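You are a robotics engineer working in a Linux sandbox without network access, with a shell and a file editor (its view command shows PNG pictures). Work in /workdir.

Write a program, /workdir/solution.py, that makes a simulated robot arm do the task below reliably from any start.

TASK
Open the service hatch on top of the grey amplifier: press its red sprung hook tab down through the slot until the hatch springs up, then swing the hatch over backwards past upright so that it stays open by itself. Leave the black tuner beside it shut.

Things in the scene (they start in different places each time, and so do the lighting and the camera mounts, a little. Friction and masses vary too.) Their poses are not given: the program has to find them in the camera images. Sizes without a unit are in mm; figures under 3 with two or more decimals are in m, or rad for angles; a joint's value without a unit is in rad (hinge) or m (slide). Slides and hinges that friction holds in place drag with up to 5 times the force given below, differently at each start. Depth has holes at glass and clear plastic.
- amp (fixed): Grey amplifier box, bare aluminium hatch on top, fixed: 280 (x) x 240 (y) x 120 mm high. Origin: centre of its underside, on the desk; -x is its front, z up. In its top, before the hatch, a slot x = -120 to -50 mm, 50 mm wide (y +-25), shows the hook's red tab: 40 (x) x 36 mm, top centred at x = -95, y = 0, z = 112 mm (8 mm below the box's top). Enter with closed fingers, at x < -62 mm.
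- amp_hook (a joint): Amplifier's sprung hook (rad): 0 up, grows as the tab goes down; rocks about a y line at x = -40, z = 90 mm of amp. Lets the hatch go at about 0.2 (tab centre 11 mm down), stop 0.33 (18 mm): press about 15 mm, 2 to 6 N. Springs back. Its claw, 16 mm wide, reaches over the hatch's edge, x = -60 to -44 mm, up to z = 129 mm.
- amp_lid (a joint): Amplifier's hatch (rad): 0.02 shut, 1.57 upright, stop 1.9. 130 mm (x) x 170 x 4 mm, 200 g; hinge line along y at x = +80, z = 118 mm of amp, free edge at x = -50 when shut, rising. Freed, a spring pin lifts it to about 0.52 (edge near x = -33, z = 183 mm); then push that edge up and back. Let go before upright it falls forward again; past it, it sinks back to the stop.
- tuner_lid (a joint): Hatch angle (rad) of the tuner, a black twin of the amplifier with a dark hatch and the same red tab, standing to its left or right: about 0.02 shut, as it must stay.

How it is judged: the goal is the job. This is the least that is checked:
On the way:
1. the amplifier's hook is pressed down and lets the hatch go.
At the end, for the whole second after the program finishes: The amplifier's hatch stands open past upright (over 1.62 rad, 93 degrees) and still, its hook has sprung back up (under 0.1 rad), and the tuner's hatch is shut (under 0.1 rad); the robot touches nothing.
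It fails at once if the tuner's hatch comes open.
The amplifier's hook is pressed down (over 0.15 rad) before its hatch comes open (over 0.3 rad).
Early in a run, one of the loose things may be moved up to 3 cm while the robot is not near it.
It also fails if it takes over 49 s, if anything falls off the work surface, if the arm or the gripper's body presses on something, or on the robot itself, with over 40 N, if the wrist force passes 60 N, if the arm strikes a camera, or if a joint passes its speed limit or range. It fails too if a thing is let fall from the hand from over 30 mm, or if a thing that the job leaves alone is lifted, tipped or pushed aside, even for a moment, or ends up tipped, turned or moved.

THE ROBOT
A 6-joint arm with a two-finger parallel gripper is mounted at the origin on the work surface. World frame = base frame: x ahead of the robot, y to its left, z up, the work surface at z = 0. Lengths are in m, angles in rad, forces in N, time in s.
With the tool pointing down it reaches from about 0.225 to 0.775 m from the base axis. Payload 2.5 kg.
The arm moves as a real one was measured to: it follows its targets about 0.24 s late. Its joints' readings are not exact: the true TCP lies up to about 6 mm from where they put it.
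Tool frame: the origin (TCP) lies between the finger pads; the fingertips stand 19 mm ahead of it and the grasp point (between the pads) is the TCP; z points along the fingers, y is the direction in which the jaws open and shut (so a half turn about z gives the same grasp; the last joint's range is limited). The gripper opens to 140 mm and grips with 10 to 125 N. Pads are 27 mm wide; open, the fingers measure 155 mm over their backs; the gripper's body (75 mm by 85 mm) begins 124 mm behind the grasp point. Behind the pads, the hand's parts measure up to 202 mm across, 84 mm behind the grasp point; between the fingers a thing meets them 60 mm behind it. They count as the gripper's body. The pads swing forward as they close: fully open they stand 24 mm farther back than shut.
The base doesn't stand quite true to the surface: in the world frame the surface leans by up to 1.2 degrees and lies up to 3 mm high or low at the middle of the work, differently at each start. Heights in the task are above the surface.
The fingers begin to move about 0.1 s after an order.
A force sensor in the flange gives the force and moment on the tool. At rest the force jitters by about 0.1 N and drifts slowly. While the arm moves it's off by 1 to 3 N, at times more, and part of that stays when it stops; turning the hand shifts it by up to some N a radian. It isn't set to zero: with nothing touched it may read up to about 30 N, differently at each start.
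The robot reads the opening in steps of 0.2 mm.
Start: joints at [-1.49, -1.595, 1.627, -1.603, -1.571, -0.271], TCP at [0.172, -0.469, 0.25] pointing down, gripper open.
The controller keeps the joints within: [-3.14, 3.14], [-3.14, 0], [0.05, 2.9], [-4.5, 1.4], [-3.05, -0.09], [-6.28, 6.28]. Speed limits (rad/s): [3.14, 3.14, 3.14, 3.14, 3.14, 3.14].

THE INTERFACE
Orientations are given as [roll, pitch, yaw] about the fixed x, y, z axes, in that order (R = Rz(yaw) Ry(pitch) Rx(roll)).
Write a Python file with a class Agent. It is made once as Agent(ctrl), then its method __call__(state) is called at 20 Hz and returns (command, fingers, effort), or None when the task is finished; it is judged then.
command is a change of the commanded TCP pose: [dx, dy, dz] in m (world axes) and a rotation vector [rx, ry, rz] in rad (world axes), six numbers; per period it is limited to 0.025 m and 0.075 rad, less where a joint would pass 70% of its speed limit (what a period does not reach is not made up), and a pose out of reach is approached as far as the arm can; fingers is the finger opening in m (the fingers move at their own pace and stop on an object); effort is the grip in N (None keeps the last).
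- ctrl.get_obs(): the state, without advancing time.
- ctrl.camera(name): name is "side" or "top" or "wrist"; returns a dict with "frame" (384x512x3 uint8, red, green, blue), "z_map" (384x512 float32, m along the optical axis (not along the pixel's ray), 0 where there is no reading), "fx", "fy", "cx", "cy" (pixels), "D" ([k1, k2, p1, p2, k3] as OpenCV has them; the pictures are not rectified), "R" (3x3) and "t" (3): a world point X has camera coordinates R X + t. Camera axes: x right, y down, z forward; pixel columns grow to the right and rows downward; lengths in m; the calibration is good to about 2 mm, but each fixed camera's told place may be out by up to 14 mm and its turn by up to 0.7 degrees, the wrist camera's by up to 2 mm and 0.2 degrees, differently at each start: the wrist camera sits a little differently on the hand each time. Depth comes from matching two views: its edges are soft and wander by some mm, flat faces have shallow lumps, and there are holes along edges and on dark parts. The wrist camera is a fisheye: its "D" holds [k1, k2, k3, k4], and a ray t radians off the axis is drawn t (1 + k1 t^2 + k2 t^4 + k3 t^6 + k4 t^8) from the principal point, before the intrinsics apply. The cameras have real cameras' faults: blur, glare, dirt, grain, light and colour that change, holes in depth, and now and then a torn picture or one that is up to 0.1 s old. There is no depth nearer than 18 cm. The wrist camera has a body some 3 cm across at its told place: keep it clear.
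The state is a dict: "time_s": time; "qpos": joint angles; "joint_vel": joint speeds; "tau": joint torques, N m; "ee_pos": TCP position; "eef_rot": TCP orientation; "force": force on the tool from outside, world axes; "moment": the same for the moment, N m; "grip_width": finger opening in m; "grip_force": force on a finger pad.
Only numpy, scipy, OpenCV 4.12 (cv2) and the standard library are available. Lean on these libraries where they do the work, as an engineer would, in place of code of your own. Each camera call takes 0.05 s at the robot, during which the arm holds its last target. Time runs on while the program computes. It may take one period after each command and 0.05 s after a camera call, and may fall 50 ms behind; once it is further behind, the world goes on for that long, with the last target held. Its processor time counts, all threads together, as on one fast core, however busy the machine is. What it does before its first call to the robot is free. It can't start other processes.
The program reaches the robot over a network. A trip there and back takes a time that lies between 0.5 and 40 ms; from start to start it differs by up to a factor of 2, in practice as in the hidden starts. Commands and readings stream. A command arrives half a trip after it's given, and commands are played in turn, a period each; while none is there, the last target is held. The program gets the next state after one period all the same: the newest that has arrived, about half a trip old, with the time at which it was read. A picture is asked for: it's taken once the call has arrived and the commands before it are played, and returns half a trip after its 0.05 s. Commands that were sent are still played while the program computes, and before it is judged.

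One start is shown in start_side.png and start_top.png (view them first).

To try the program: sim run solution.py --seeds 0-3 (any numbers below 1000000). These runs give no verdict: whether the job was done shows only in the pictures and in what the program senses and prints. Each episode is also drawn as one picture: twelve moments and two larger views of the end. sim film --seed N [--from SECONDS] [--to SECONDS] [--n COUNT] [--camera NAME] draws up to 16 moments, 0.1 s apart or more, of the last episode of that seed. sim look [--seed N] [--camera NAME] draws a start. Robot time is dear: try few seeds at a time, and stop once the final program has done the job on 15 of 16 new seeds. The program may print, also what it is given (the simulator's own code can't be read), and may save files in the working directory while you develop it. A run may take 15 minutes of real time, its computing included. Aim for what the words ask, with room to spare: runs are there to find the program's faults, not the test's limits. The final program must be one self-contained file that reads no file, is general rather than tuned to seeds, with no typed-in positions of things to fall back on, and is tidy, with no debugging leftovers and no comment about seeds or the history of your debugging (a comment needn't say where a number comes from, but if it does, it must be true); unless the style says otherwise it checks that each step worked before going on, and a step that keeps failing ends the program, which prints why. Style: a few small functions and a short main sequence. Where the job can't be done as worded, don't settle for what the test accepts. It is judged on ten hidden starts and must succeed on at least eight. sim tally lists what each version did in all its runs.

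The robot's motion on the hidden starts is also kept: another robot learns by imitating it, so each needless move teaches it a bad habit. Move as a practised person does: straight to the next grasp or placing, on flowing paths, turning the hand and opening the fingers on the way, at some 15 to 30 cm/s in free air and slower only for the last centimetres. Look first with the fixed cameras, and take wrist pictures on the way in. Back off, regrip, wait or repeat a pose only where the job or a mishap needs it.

View /workdir/start_side.png

View /workdir/start_top.png

```bash
cd /workdir; ls -la; sim --help; sim run --help; sim look --help; sim film --help; nproc; python3 -V
```

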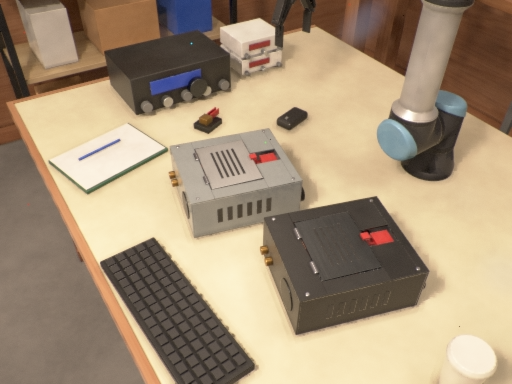

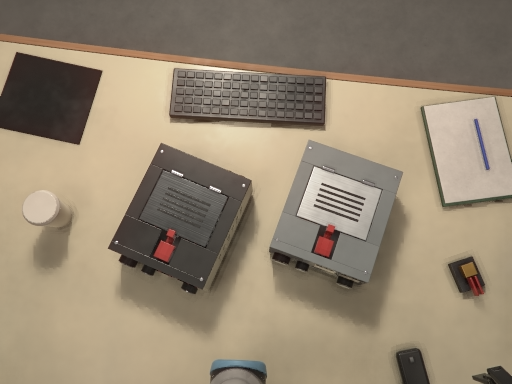

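```text
total 464
drwxr-xr-x  3 agent agent   4096 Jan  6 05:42 .
drwxr-xr-x 23 root  root    4096 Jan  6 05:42 ..
drwxr-xr-x  2 agent agent   4096 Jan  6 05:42 pics
-rw-r--r--  1 agent agent 257747 Jan  1  1970 start_side.png
-rw-r--r--  1 agent agent 203197 Jan  1  1970 start_top.png
usage: sim [-h] {run,look,film,tally} ...

positional arguments:
  {run,look,film,tally}

options:
  -h, --help            show this help message and exit
usage: sim run [-h] [--seeds SEEDS] [--film] program

positional arguments:
  program

options:
  -h, --help     show this help message and exit
  --seeds SEEDS
  --film
usage: sim look [-h] [--seed SEED] [--camera CAMERA]

options:
  -h, --help       show this help message and exit
  --seed SEED
  --camera CAMERA
usage: sim film [-h] [--seed SEED] [--from START] [--to STOP] [--n N]
                [--camera CAMERA]

options:
  -h, --help       show this help message and exit
  --seed SEED
  --from START
  --to STOP
  --n N
  --camera CAMERA
4
Python 3.13.15
```

```bash
cd /workdir; for s in 1 2 3; do sim look --seed $s; done; sim look --seed 1 --camera wrist; ls pics
cat > grab.py <<'E'
import numpy as np, pickle, time, os
class Agent:
    def __init__(s, ctrl): s.c=ctrl
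    def __call__(s, st):
        d={n:s.c.camera(n) for n in ("top","side","wrist")}
        d['st']=st
        os.makedirs('data',exist_ok=True)
        k=len(os.listdir('data'))
        pickle.dump(d,open(f'data/g{k}.pkl','wb'))
        if k==0:
            print(st)
            for n in ("top","side","wrist"): print(n,{a:b for a,b in d[n].items() if a not in('frame','z_map')})
        return None
E
sim run grab.py --seeds 0-11; ls data pics
```

```text
picture: /workdir/pics/look_1.png
picture: /workdir/pics/look_2.png
picture: /workdir/pics/look_3.png
picture: /workdir/pics/look_4.png
look_1.png
look_2.png
look_3.png
look_4.png
seed 0: ran (1.47 s)
  peaks (forces smoothed over 0.04 s; joint_speed as a share of its limit): {'wrist_N': 0.03, 'joint_speed': 0.0}
seed 1: ran (1.47 s)
  peaks (forces smoothed over 0.04 s; joint_speed as a share of its limit): {'wrist_N': 0.03, 'joint_speed': 0.0}
seed 2: ran (1.47 s)
  peaks (forces smoothed over 0.04 s; joint_speed as a share of its limit): {'wrist_N': 0.02, 'joint_speed': 0.0}
  printed:
    {'time_s': 0.0, 'qpos': array([-1.490292, -1.5945  ,  1.6272  , -1.6035  , -1.5708  , -0.271296]), 'joint_vel': array([-0.00013421, -0.00055302,  0.00136111, -0.0001789 ,  0.00158021,
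           -0.00128971]), 'tau': array([-3.13624969e-01, -2.21877832e+01, -2.37265207e+01, -2.65298585e+00,
           -1.21302154e-03, -2.73018108e-03]), 'ee_pos': array([ 0.17230337, -0.46938252,  0.25019886]), 'eef_rot': array([ 3.14158813e+00, -2.55450898e-06, -1.21899600e+00]), 'force': array([-0.22780346, -1.48084486, -7.0310069 ]), 'moment': array([ 0.03763288, -0.10591197,  0.02183086]), 'grip_force': 0.0, 'grip_width': 0.140008}
    top {'fx': 480.40000000000003, 'fy': 480.40000000000003, 'cx': 265.58000000000004, 'cy': 195.02, 'D': array([0.0734, 0.    , 0.    , 0.    , 0.    ]), 'R': array([[ 0.14075066, -0.98992382, -0.01549431],
           [-0.96634788, -0.1339613 , -0.21960451],
           [ 0.2153161 ,  0.04588237, -0.97546593]]), 't': array([-0.06701411,  0.57271585,  1.11462511])}
    side {'fx': 491.6266666666666, 'fy': 491.6266666666666, 'cx': 260.72666666666663, 'cy': 203.44666666666666, 'D': array([-0.0057,  0.    ,  0.    ,  0.    ,  0.    ]), 'R': array([[-0.83086485,  0.55621734,  0.01690785],
           [ 0.37495454,  0.58203247, -0.72155894],
           [-0.41118451, -0.59317828, -0.69214653]]), 't': array([ 0.47351586, -0.14397915,  1.45385317])}
    wrist {'fx': 198.5376, 'fy': 198.5568, 'cx': 255.18, 'cy': 198.5688, 'D': array([-2.252e-02,  2.300e-03, -1.790e-03, -1.000e-05]), 'R': array([[-9.38198554e-01, -3.46097487e-01, -5.19900198e-05],
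           [-3.36509189e-01,  9.12171533e-01,  2.33890275e-01],
           [-8.09014124e-02,  2.19453013e-01, -9.72262998e-01]]), 't': array([0.01054441, 0.45574637, 0.57700331])}
seed 3: ran (1.47 s)
  peaks (forces smoothed over 0.04 s; joint_speed as a share of its limit): {'wrist_N': 0.02, 'joint_speed': 0.0}
seed 4: ran (1.47 s)
  peaks (forces smoothed over 0.04 s; joint_speed as a share of its limit): {'wrist_N': 0.02, 'joint_speed': 0.0}
seed 5: ran (1.47 s)
  peaks (forces smoothed over 0.04 s; joint_speed as a share of its limit): {'wrist_N': 0.03, 'joint_speed': 0.0}
seed 6: ran (1.47 s)
  peaks (forces smoothed over 0.04 s; joint_speed as a share of its limit): {'wrist_N': 0.02, 'joint_speed': 0.0}
seed 7: ran (1.47 s)
  peaks (forces smoothed over 0.04 s; joint_speed as a share of its limit): {'wrist_N': 0.03, 'joint_speed': 0.0}
seed 8: ran (1.47 s)
  peaks (forces smoothed over 0.04 s; joint_speed as a share of its limit): {'wrist_N': 0.02, 'joint_speed': 0.0}
seed 9: ran (1.47 s)
  peaks (forces smoothed over 0.04 s; joint_speed as a share of its limit): {'wrist_N': 0.02, 'joint_speed': 0.0}
seed 10: ran (1.47 s)
  peaks (forces smoothed over 0.04 s; joint_speed as a share of its limit): {'wrist_N': 0.03, 'joint_speed': 0.0}
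seed 11: ran (1.47 s)
  peaks (forces smoothed over 0.04 s; joint_speed as a share of its limit): {'wrist_N': 0.03, 'joint_speed': 0.0}
12 run
data:
g0.pkl
g1.pkl
g10.pkl
g11.pkl
g2.pkl
g3.pkl
g4.pkl
g5.pkl
g6.pkl
g7.pkl
g8.pkl
g9.pkl

pics:
look_1.png
look_2.png
look_3.png
look_4.png
```

```bash
cd /workdir; cat > v.py <<'E'
import pickle,cv2,numpy as np
D=[pickle.load(open(f'data/g{k}.pkl','rb')) for k in range(12)]
for n in('top','side'):
    im=np.vstack([np.hstack([D[r*3+c][n]['frame'] for c in range(3)]) for r in range(4)])
    cv2.imwrite(f'pics/{n}.png',im[...,::-1])
for d in D:
    print([ (-d[n]['R'].T@d[n]['t']).round(3) for n in('top','side','wrist')],d['st']['ee_pos'].round(3))
E
python3 v.py
```

View /workdir/pics/top.png

View /workdir/pics/side.png

View /workdir/pics/look_4.png

```text
[array([ 0.323, -0.041,  1.212]), array([1.045, 0.683, 0.894]), array([ 0.21 , -0.539,  0.454])] [ 0.172 -0.469  0.25 ]
[array([ 0.33 , -0.034,  1.238]), array([1.044, 0.696, 0.885]), array([ 0.21 , -0.539,  0.454])] [ 0.172 -0.469  0.25 ]
[array([0.342, 0.01 , 1.207]), array([1.076, 0.68 , 0.865]), array([ 0.21 , -0.539,  0.454])] [ 0.172 -0.469  0.25 ]
[array([ 0.333, -0.029,  1.231]), array([1.045, 0.673, 0.887]), array([ 0.21 , -0.539,  0.454])] [ 0.172 -0.469  0.25 ]
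[array([ 0.355, -0.017,  1.23 ]), array([1.048, 0.691, 0.867]), array([ 0.21 , -0.539,  0.454])] [ 0.172 -0.469  0.25 ]
[array([ 0.331, -0.036,  1.233]), array([1.047, 0.663, 0.907]), array([ 0.21 , -0.539,  0.454])] [ 0.172 -0.469  0.25 ]
[array([ 0.336, -0.012,  1.212]), array([1.055, 0.711, 0.868]), array([ 0.21 , -0.539,  0.454])] [ 0.172 -0.469  0.25 ]
[array([ 0.294, -0.036,  1.213]), array([1.027, 0.667, 0.893]), array([ 0.21 , -0.539,  0.454])] [ 0.172 -0.469  0.25 ]
[array([ 0.335, -0.002,  1.246]), array([1.073, 0.697, 0.873]), array([ 0.21 , -0.539,  0.454])] [ 0.172 -0.469  0.25 ]
[array([ 0.363, -0.007,  1.227]), array([1.047, 0.712, 0.861]), array([ 0.21 , -0.539,  0.454])] [ 0.172 -0.469  0.25 ]
[array([ 0.34 , -0.036,  1.231]), array([1.066, 0.706, 0.876]), array([ 0.21 , -0.539,  0.454])] [ 0.172 -0.469  0.25 ]
[array([ 0.324, -0.005,  1.237]), array([1.057, 0.674, 0.887]), array([ 0.21 , -0.539,  0.454])] [ 0.172 -0.469  0.25 ]
```

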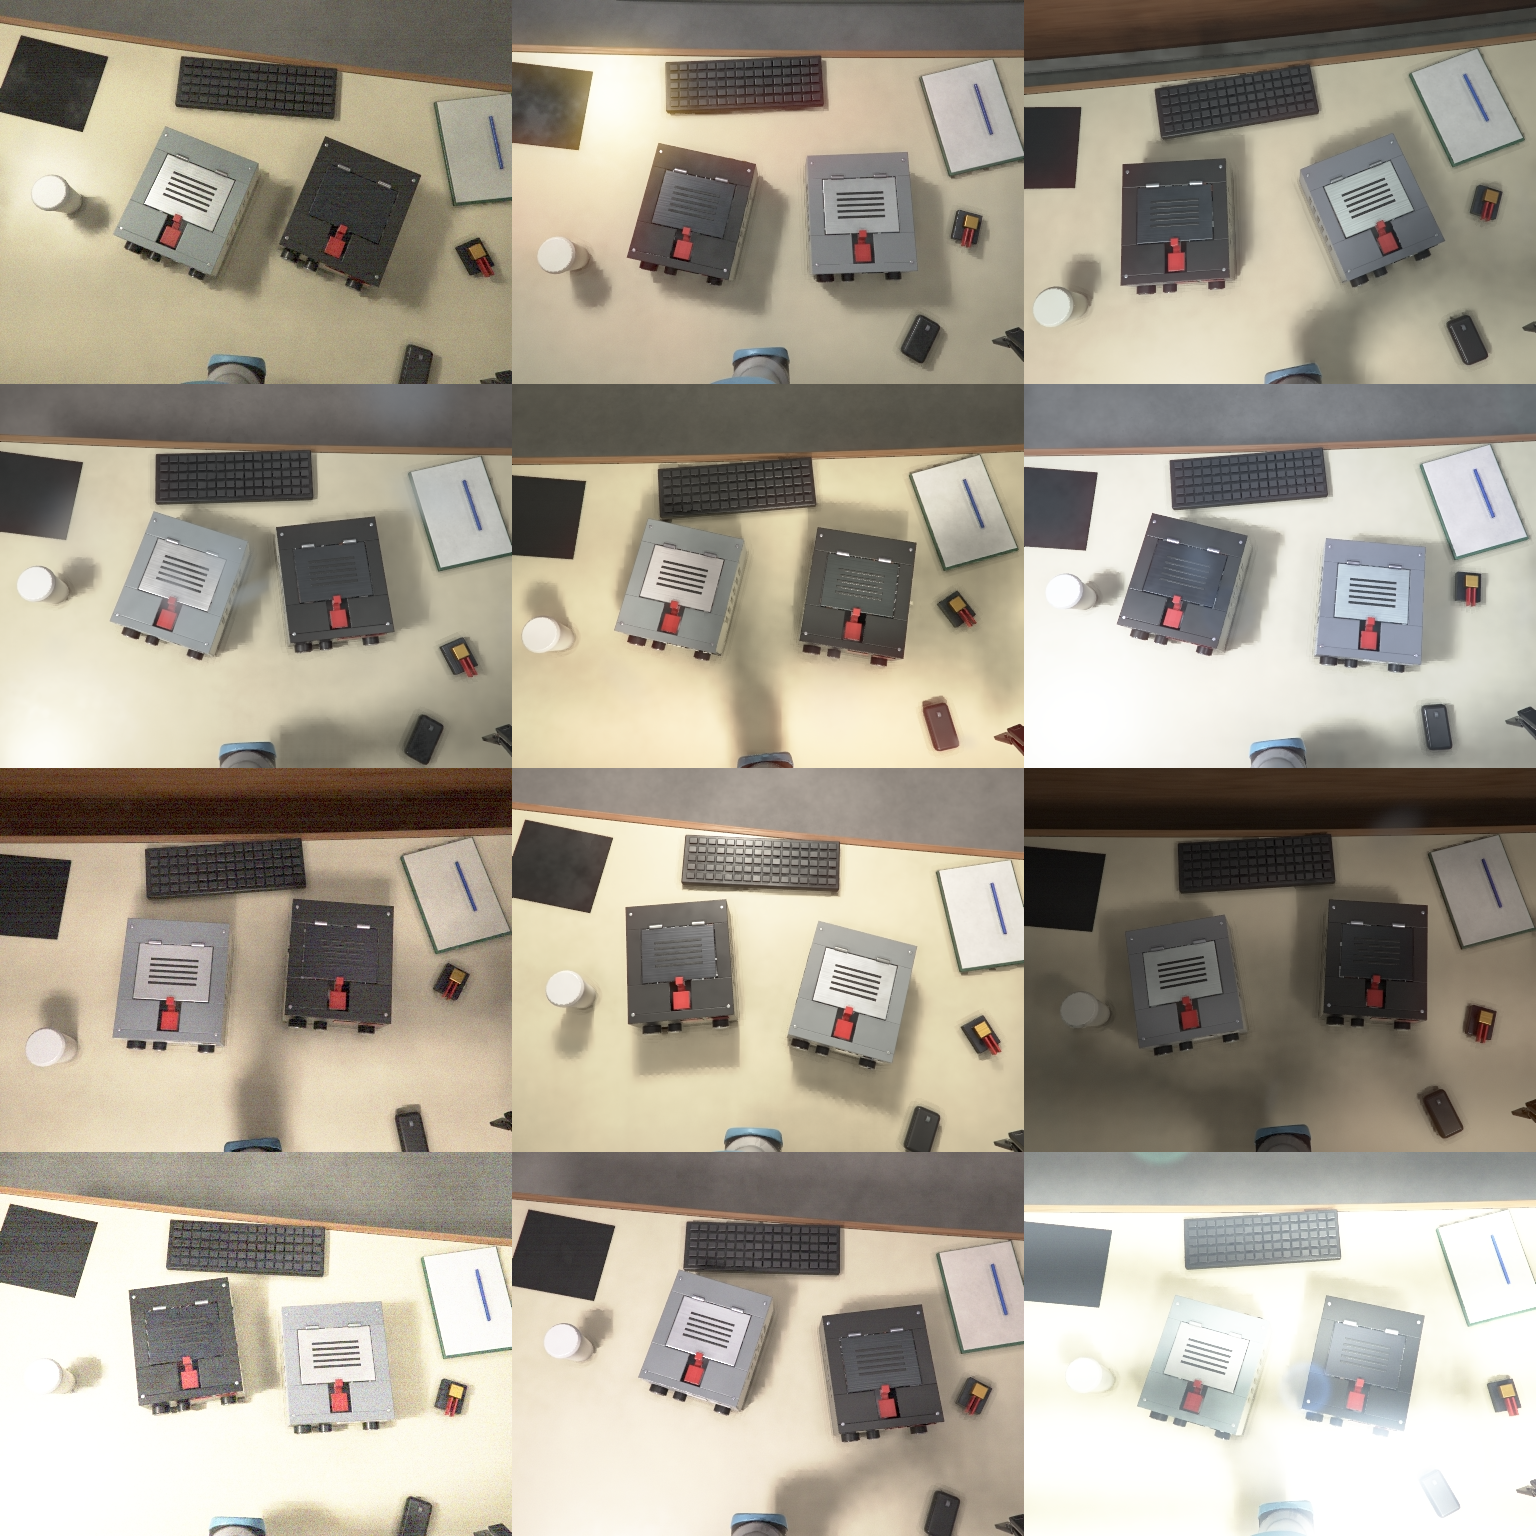

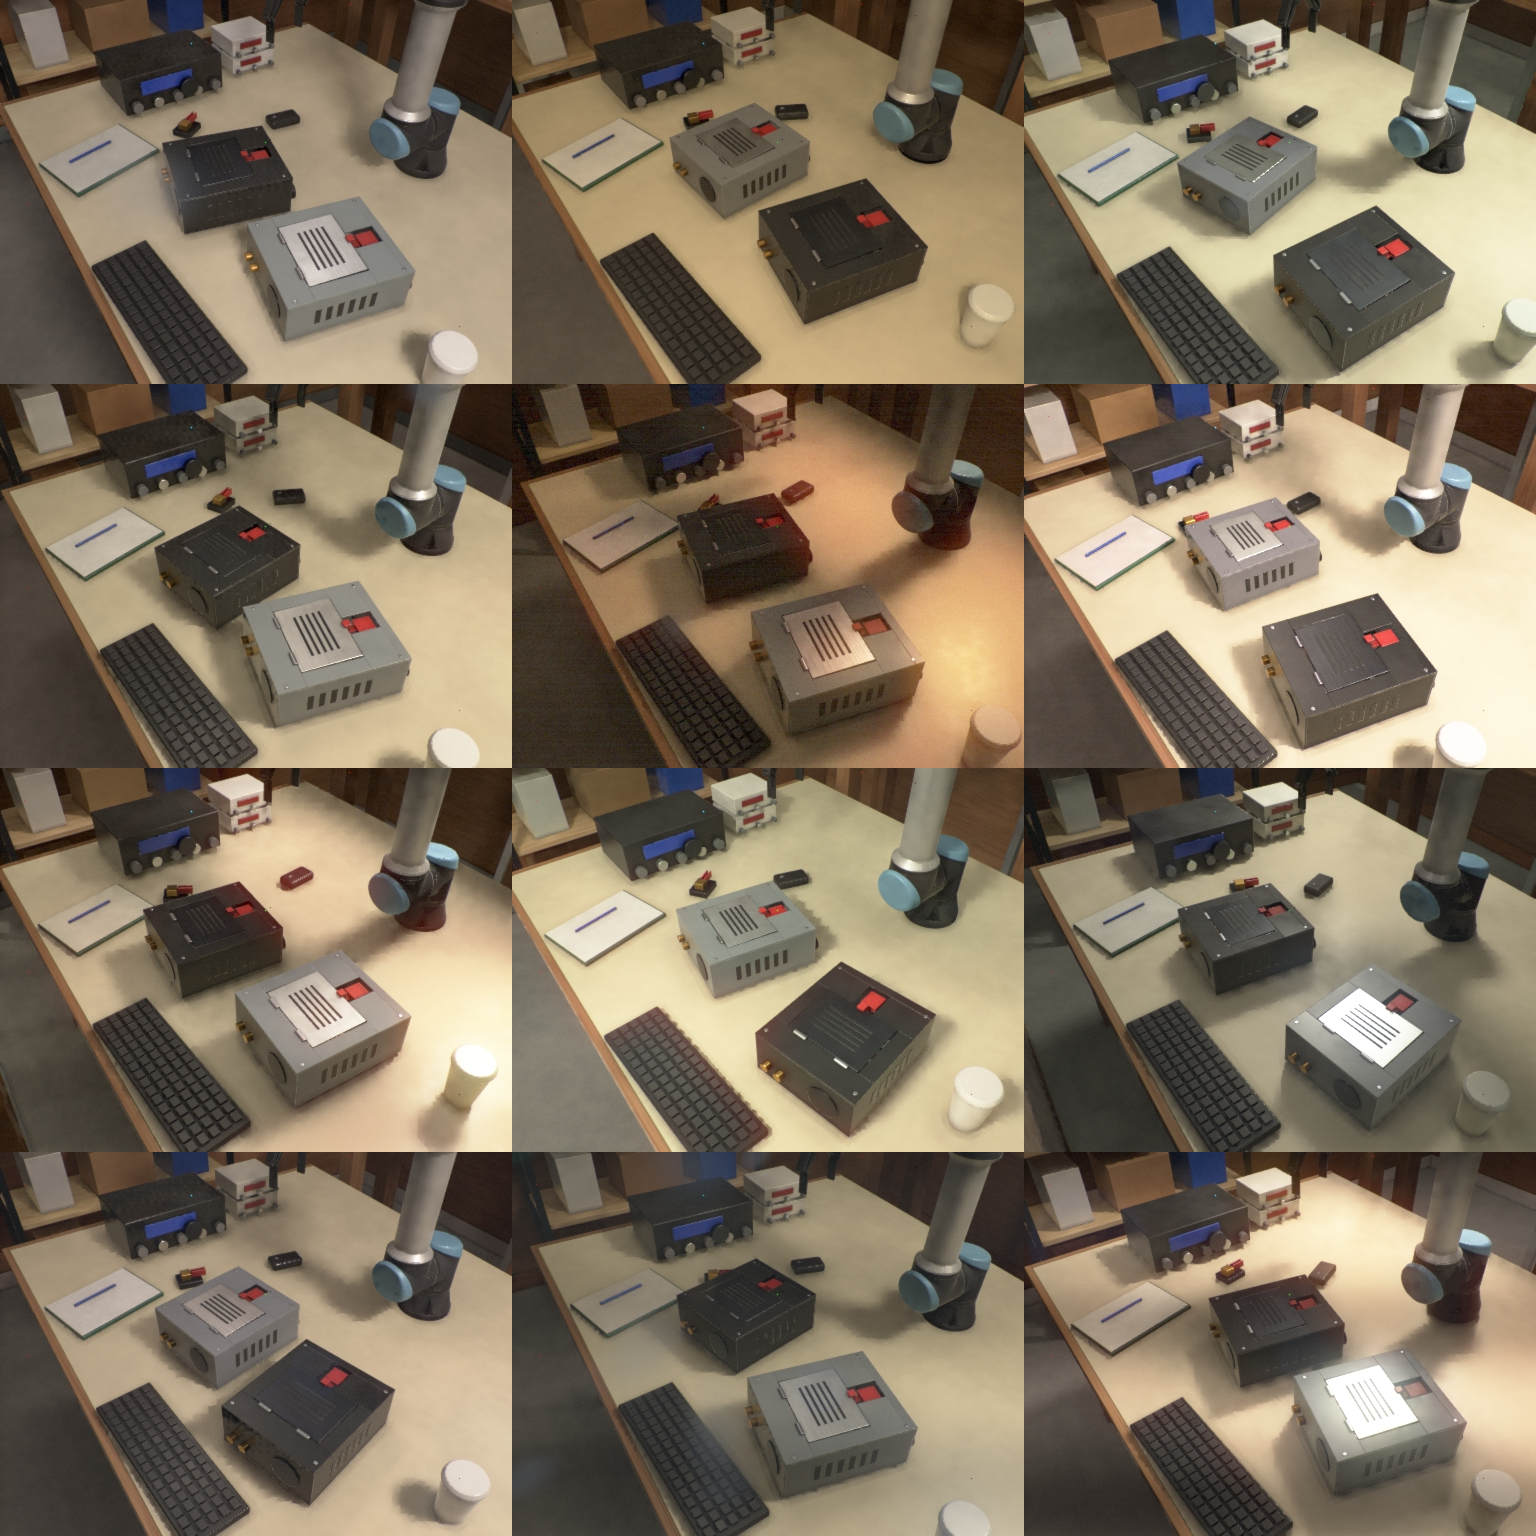

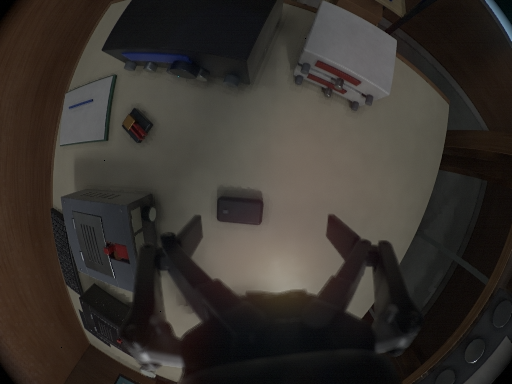

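```bash
cd /workdir; cat > v2.py <<'E'
import pickle,cv2,numpy as np
D=[pickle.load(open(f'data/g{k}.pkl','rb')) for k in range(12)]
def cloud(c):
    K=np.array([[c['fx'],0,c['cx']],[0,c['fy'],c['cy']],[0,0,1]])
    v,u=np.mgrid[:384,:512]
    p=cv2.undistortPoints(np.stack([u,v],-1).reshape(-1,1,2).astype(np.float32),K,c['D']).reshape(384,512,2)
    X=np.dstack([p,np.ones((384,512))])*c['z_map'][...,None]
    return (X-c['t'])@c['R']
ims=[]
for d in D:
    X=cloud(d['top']); h=cv2.applyColorMap(np.clip((X[...,2]+.02)/.18*255,0,255).astype(np.uint8),cv2.COLORMAP_TURBO); h[d['top']['z_map']==0]=0
    ims.append(h)
cv2.imwrite('pics/h.png',np.vstack([np.hstack(ims[r*3:r*3+3]) for r in range(4)]))
E
python3 v2.py
```

View /workdir/pics/h.png

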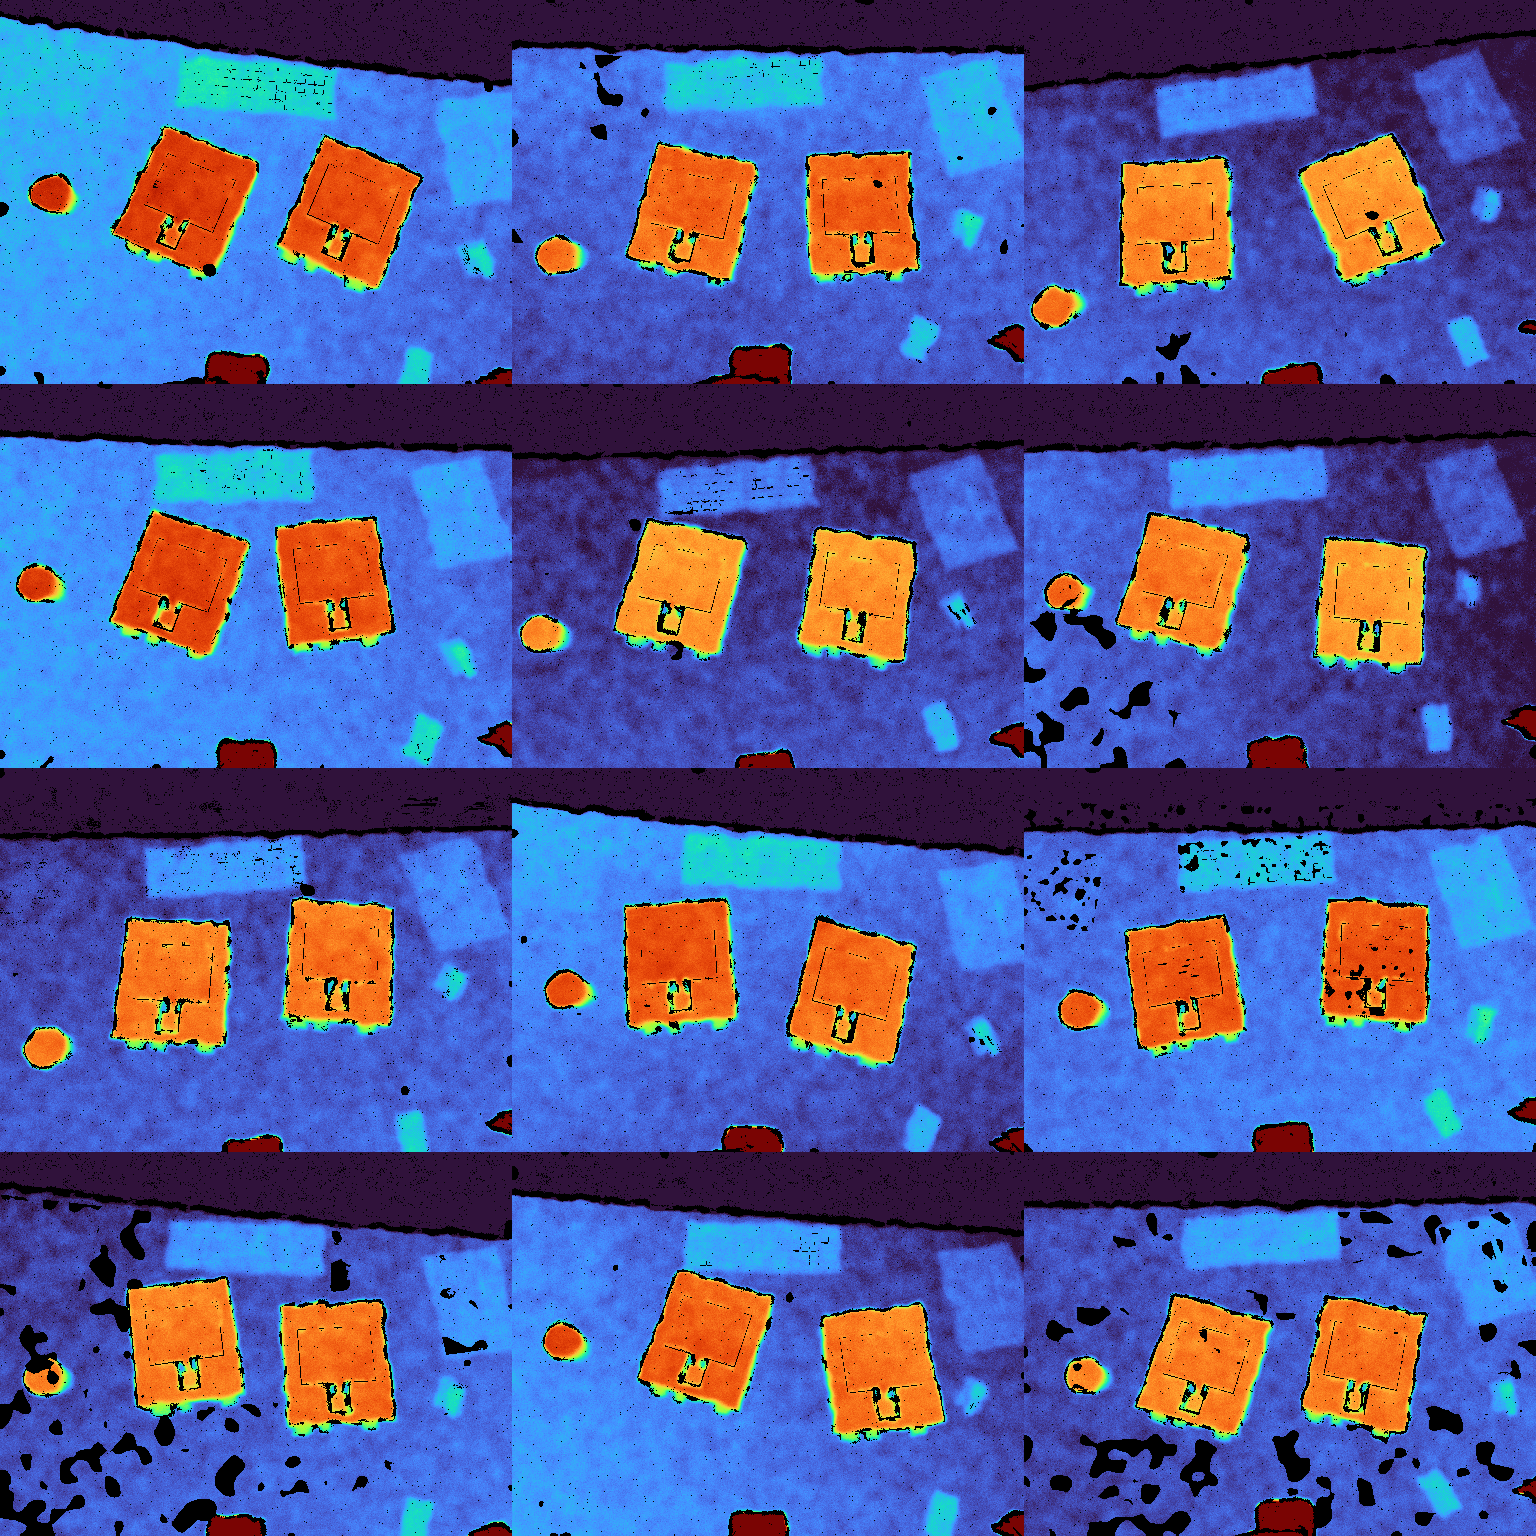

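```bash
cd /workdir; cat > perc.py <<'E'
import cv2
import numpy as np
from scipy.spatial.transform import Rotation

BOX = np.array([0.280, 0.240, 0.120])
TAB = np.array([-0.095, 0.0, 0.112])

class Frame:
    def __init__(self, origin, yaw):
        self.origin, self.yaw = np.asarray(origin, float), yaw
        self.R = Rotation.from_euler("z", yaw).as_matrix()
    def world(self, p): return np.asarray(p) @ self.R.T + self.origin
    def local(self, p): return (np.asarray(p) - self.origin) @ self.R

def project(cam, pts):
    p = pts @ cam["R"].T + cam["t"]
    xy = p[..., :2] / p[..., 2:]
    r = np.linalg.norm(xy, axis=-1, keepdims=True) + 1e-9
    D = cam["D"]
    if len(D) == 4:
        t = np.arctan(r)
        xy = xy / r * t * np.polyval([*D[::-1], 1], t * t)
    else:
        xy = xy * np.polyval([D[4], D[1], D[0], 1], r * r)
    return (xy * [cam["fx"], cam["fy"]] + [cam["cx"], cam["cy"]]).astype(np.float32), p[..., 2]

def grid(xs, ys, z):
    x, y = np.meshgrid(xs, ys, indexing="ij")
    return np.dstack([x, y, np.full_like(x, z)])

def colours(cam, pts):
    return cv2.remap(cam["frame"], project(cam, pts)[0], None, cv2.INTER_LINEAR).astype(np.float32)

def cloud(cam, step=2):
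    K = np.array([[cam["fx"], 0, cam["cx"]], [0, cam["fy"], cam["cy"]], [0, 0, 1]])
    z = cam["z_map"][::step, ::step]
    v, u = np.mgrid[:z.shape[0], :z.shape[1]] * float(step)
    xy = cv2.undistortPoints(np.dstack([u, v]).reshape(-1, 1, 2), K, cam["D"]).reshape(*z.shape, 2)
    return (np.dstack([xy * z[..., None], z]) - cam["t"]) @ cam["R"]

def redness(c): return (c[...,0]-c[...,1:].max(-1))/(c[...,0]+30)

def find_boxes(cam):
    X=cloud(cam)
    mask=(abs(X[...,2]-BOX[2])<0.03).astype(np.uint8)
    mask=cv2.morphologyEx(mask,cv2.MORPH_CLOSE,np.ones((3,3)))
    n,lab=cv2.connectedComponents(mask)
    out=[]
    for k in range(1,n):
        p=X[lab==k]; p=p[abs(p[:,2]-BOX[2])<0.03]
        if len(p)<800: continue
        z=np.median(p[:,2]); p=p[abs(p[:,2]-z)<0.012]
        c,s,a=cv2.minAreaRect(p[:,:2].astype(np.float32))
        yaw=np.radians(a+(90 if s[0]<s[1] else 0))
        fs=[Frame([*c,z-BOX[2]],yaw+k*np.pi) for k in(0,-1)]
        g=grid(np.linspace(-.11,-.08,6),np.linspace(-.012,.012,6),TAB[2])
        r=[redness(colours(cam,f.world(g))).mean() for f in fs]
        out.append((fs[np.argmax(r)],np.round(s,3),np.round(r,2)))
    return out
def light(cam,f):
    return np.median(colours(cam,f.world(grid(np.linspace(-.12,.12,25),np.linspace(-.1,.1,21),BOX[2]))))
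E
cat > v3.py <<'E'
import pickle,time
from perc import *
D=[pickle.load(open(f'data/g{k}.pkl','rb')) for k in range(12)]
ims=[]
for d in D:
    t=time.time();B=find_boxes(d['top']);print(round(time.time()-t,3))
    for f,s,r in B:
        print('  ',f.origin.round(3),round(f.yaw,2),s,r,light(d['top'],f),light(d['side'],f))
        ims.append(colours(d['top'],f.world(grid(np.arange(.16,-.16,-.001),np.arange(.13,-.13,-.001),.12))).astype(np.uint8))
cv2.imwrite('pics/r.png',np.vstack([np.hstack(ims[r*6:r*6+6]) for r in range(4)])[...,::-1])
E
python3 v3.py
cat > hover.py <<'E'
import sys,pickle,os; sys.path.insert(0,'/workdir')
exec(open('/workdir/perc.py').read())
from scipy.spatial.transform import Slerp
class Agent:
    def __init__(s,c): s.c=c; s.g=s.main()
    def __call__(s,st): s.st=st; return next(s.g,None)
    def main(s):
        top,side=s.c.camera('top'),s.c.camera('side')
        amp=max((b[0] for b in find_boxes(top)),key=lambda f:light(top,f)*light(side,f))
        p=s.st['ee_pos'].copy(); R=Rotation.from_euler('xyz',s.st['eef_rot'])
        sl=Slerp([0,1],Rotation.concatenate([R,Rotation.from_euler('xyz',[np.pi,0,amp.yaw])]))
        e=amp.world([-.095,0,.175]); P=np.array([p,p*.6+e*.4+[0,0,.05],e+[0,0,.11],e])
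        N=int(np.linalg.norm(e-p)/.2*20)+14; log=[];pics=[]
        for i in range(N+20):
            u=min(1,(i+1)/N); u=u*u*(3-2*u)
            q=np.array([(1-u)**3,3*u*(1-u)**2,3*u*u*(1-u),u**3])@P; Rq=sl(min(1,u*1.15))
            if i>N-20 and i%3==0: pics.append((i-N,s.c.camera('wrist'),s.c.get_obs()))
            log.append((q,s.st))
            d=np.r_[q-p,(Rq*R.inv()).as_rotvec()]; p,R=q,Rq
            yield d,0.,40
        pickle.dump((amp.origin,amp.yaw,pics,log),open('data/h%d.pkl'%int(abs(amp.origin[0]*1e5)),'wb'))
E
sim run hover.py --seeds 0-3; ls data
```

View /workdir/pics/r.png

```text
0.015
   [0.53  0.19  0.013] -0.25 [0.242 0.278] [-0.02  0.43] 151.0 132.0
   [ 0.557 -0.185  0.007] -0.29 [0.235 0.281] [0.01 0.5 ] 53.0 45.0
0.011
   [0.505 0.175 0.001] -0.2 [0.243 0.28 ] [0.08 0.48] 79.0 41.0
   [ 0.508 -0.221  0.002] 0.05 [0.278 0.24 ] [ 0.5 -0. ] 130.0 86.0
0.01
   [ 0.519 -0.194 -0.011] 0.25 [0.279 0.239] [ 0.42 -0.08] 127.0 117.0
   [ 0.536  0.257 -0.007] -0.07 [0.243 0.28 ] [-0.03  0.51] 73.0 77.0
0.01
   [0.558 0.185 0.011] -0.31 [0.241 0.28 ] [-0.03  0.4 ] 165.0 141.0
   [ 0.572 -0.173  0.007] 0.12 [0.28  0.239] [ 0.49 -0.01] 69.0 47.0
0.01
   [ 0.575  0.21  -0.011] -0.27 [0.246 0.277] [-0.    0.53] 153.0 109.0
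   [ 0.541 -0.211 -0.01 ] -0.21 [0.238 0.278] [0.01 0.47] 81.0 37.0
0.01
   [ 0.57   0.228 -0.005] -0.29 [0.248 0.279] [-0.13  0.4 ] 99.0 90.0
   [ 0.501 -0.216 -0.012] -0.13 [0.238 0.282] [-0.15  0.45] 164.0 161.0
0.01
   [ 0.582 -0.198 -0.003] -0.09 [0.24  0.284] [0.03 0.49] 66.0 44.0
   [ 0.544  0.192 -0.004] -0.05 [0.243 0.282] [0.01 0.55] 153.0 154.0
0.01
   [0.549 0.234 0.005] 0.22 [0.288 0.242] [0.52 0.03] 96.0 62.0
   [ 0.526 -0.179 -0.001] -0.16 [0.24  0.286] [0.01 0.55] 168.0 139.0
0.01
   [ 0.572 -0.221  0.006] -0.08 [0.236 0.282] [0.03 0.49] 36.0 76.0
   [0.529 0.237 0.004] 0.17 [0.279 0.24 ] [0.53 0.  ] 77.0 168.0
0.01
   [ 0.587  0.197 -0.004] 0.23 [0.285 0.241] [0.4  0.02] 112.0 60.0
   [ 0.576 -0.166 -0.001] 0.17 [0.282 0.239] [0.46 0.  ] 210.0 117.0
0.01
   [0.578 0.186 0.003] -0.21 [0.244 0.28 ] [-0.02  0.52] 167.0 116.0
   [ 0.542 -0.23  -0.003] 0.2 [0.282 0.24 ] [0.47 0.02] 79.0 43.0
0.01
   [ 0.494  0.209 -0.005] -0.3 [0.244 0.278] [-0.01  0.26] 227.0 199.0
   [ 0.495 -0.17  -0.002] -0.22 [0.241 0.283] [-0.04  0.23] 178.0 61.0
seed 0: ran (7.63 s)
  peaks (forces smoothed over 0.04 s; joint_speed as a share of its limit): {'wrist_N': 0.54, 'joint_speed': 0.3}
seed 1: ran (5.7 s)
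  peaks (forces smoothed over 0.04 s; joint_speed as a share of its limit): {'wrist_N': 0.94, 'joint_speed': 0.18}
seed 2: ran (7.56 s)
  peaks (forces smoothed over 0.04 s; joint_speed as a share of its limit): {'wrist_N': 0.52, 'joint_speed': 0.31}
seed 3: ran (5.66 s)
  peaks (forces smoothed over 0.04 s; joint_speed as a share of its limit): {'wrist_N': 0.93, 'joint_speed': 0.18}
seed 0 drawn, picture: /workdir/pics/film_16_0.png
seed 1 drawn, picture: /workdir/pics/film_16_1.png
seed 2 drawn, picture: /workdir/pics/film_16_2.png
seed 3 drawn, picture: /workdir/pics/film_16_3.png
4 run
g0.pkl
g1.pkl
g10.pkl
g11.pkl
g2.pkl
g3.pkl
g4.pkl
g5.pkl
g6.pkl
g7.pkl
g8.pkl
g9.pkl
h50787.pkl
h51930.pkl
h52993.pkl
h55781.pkl
```

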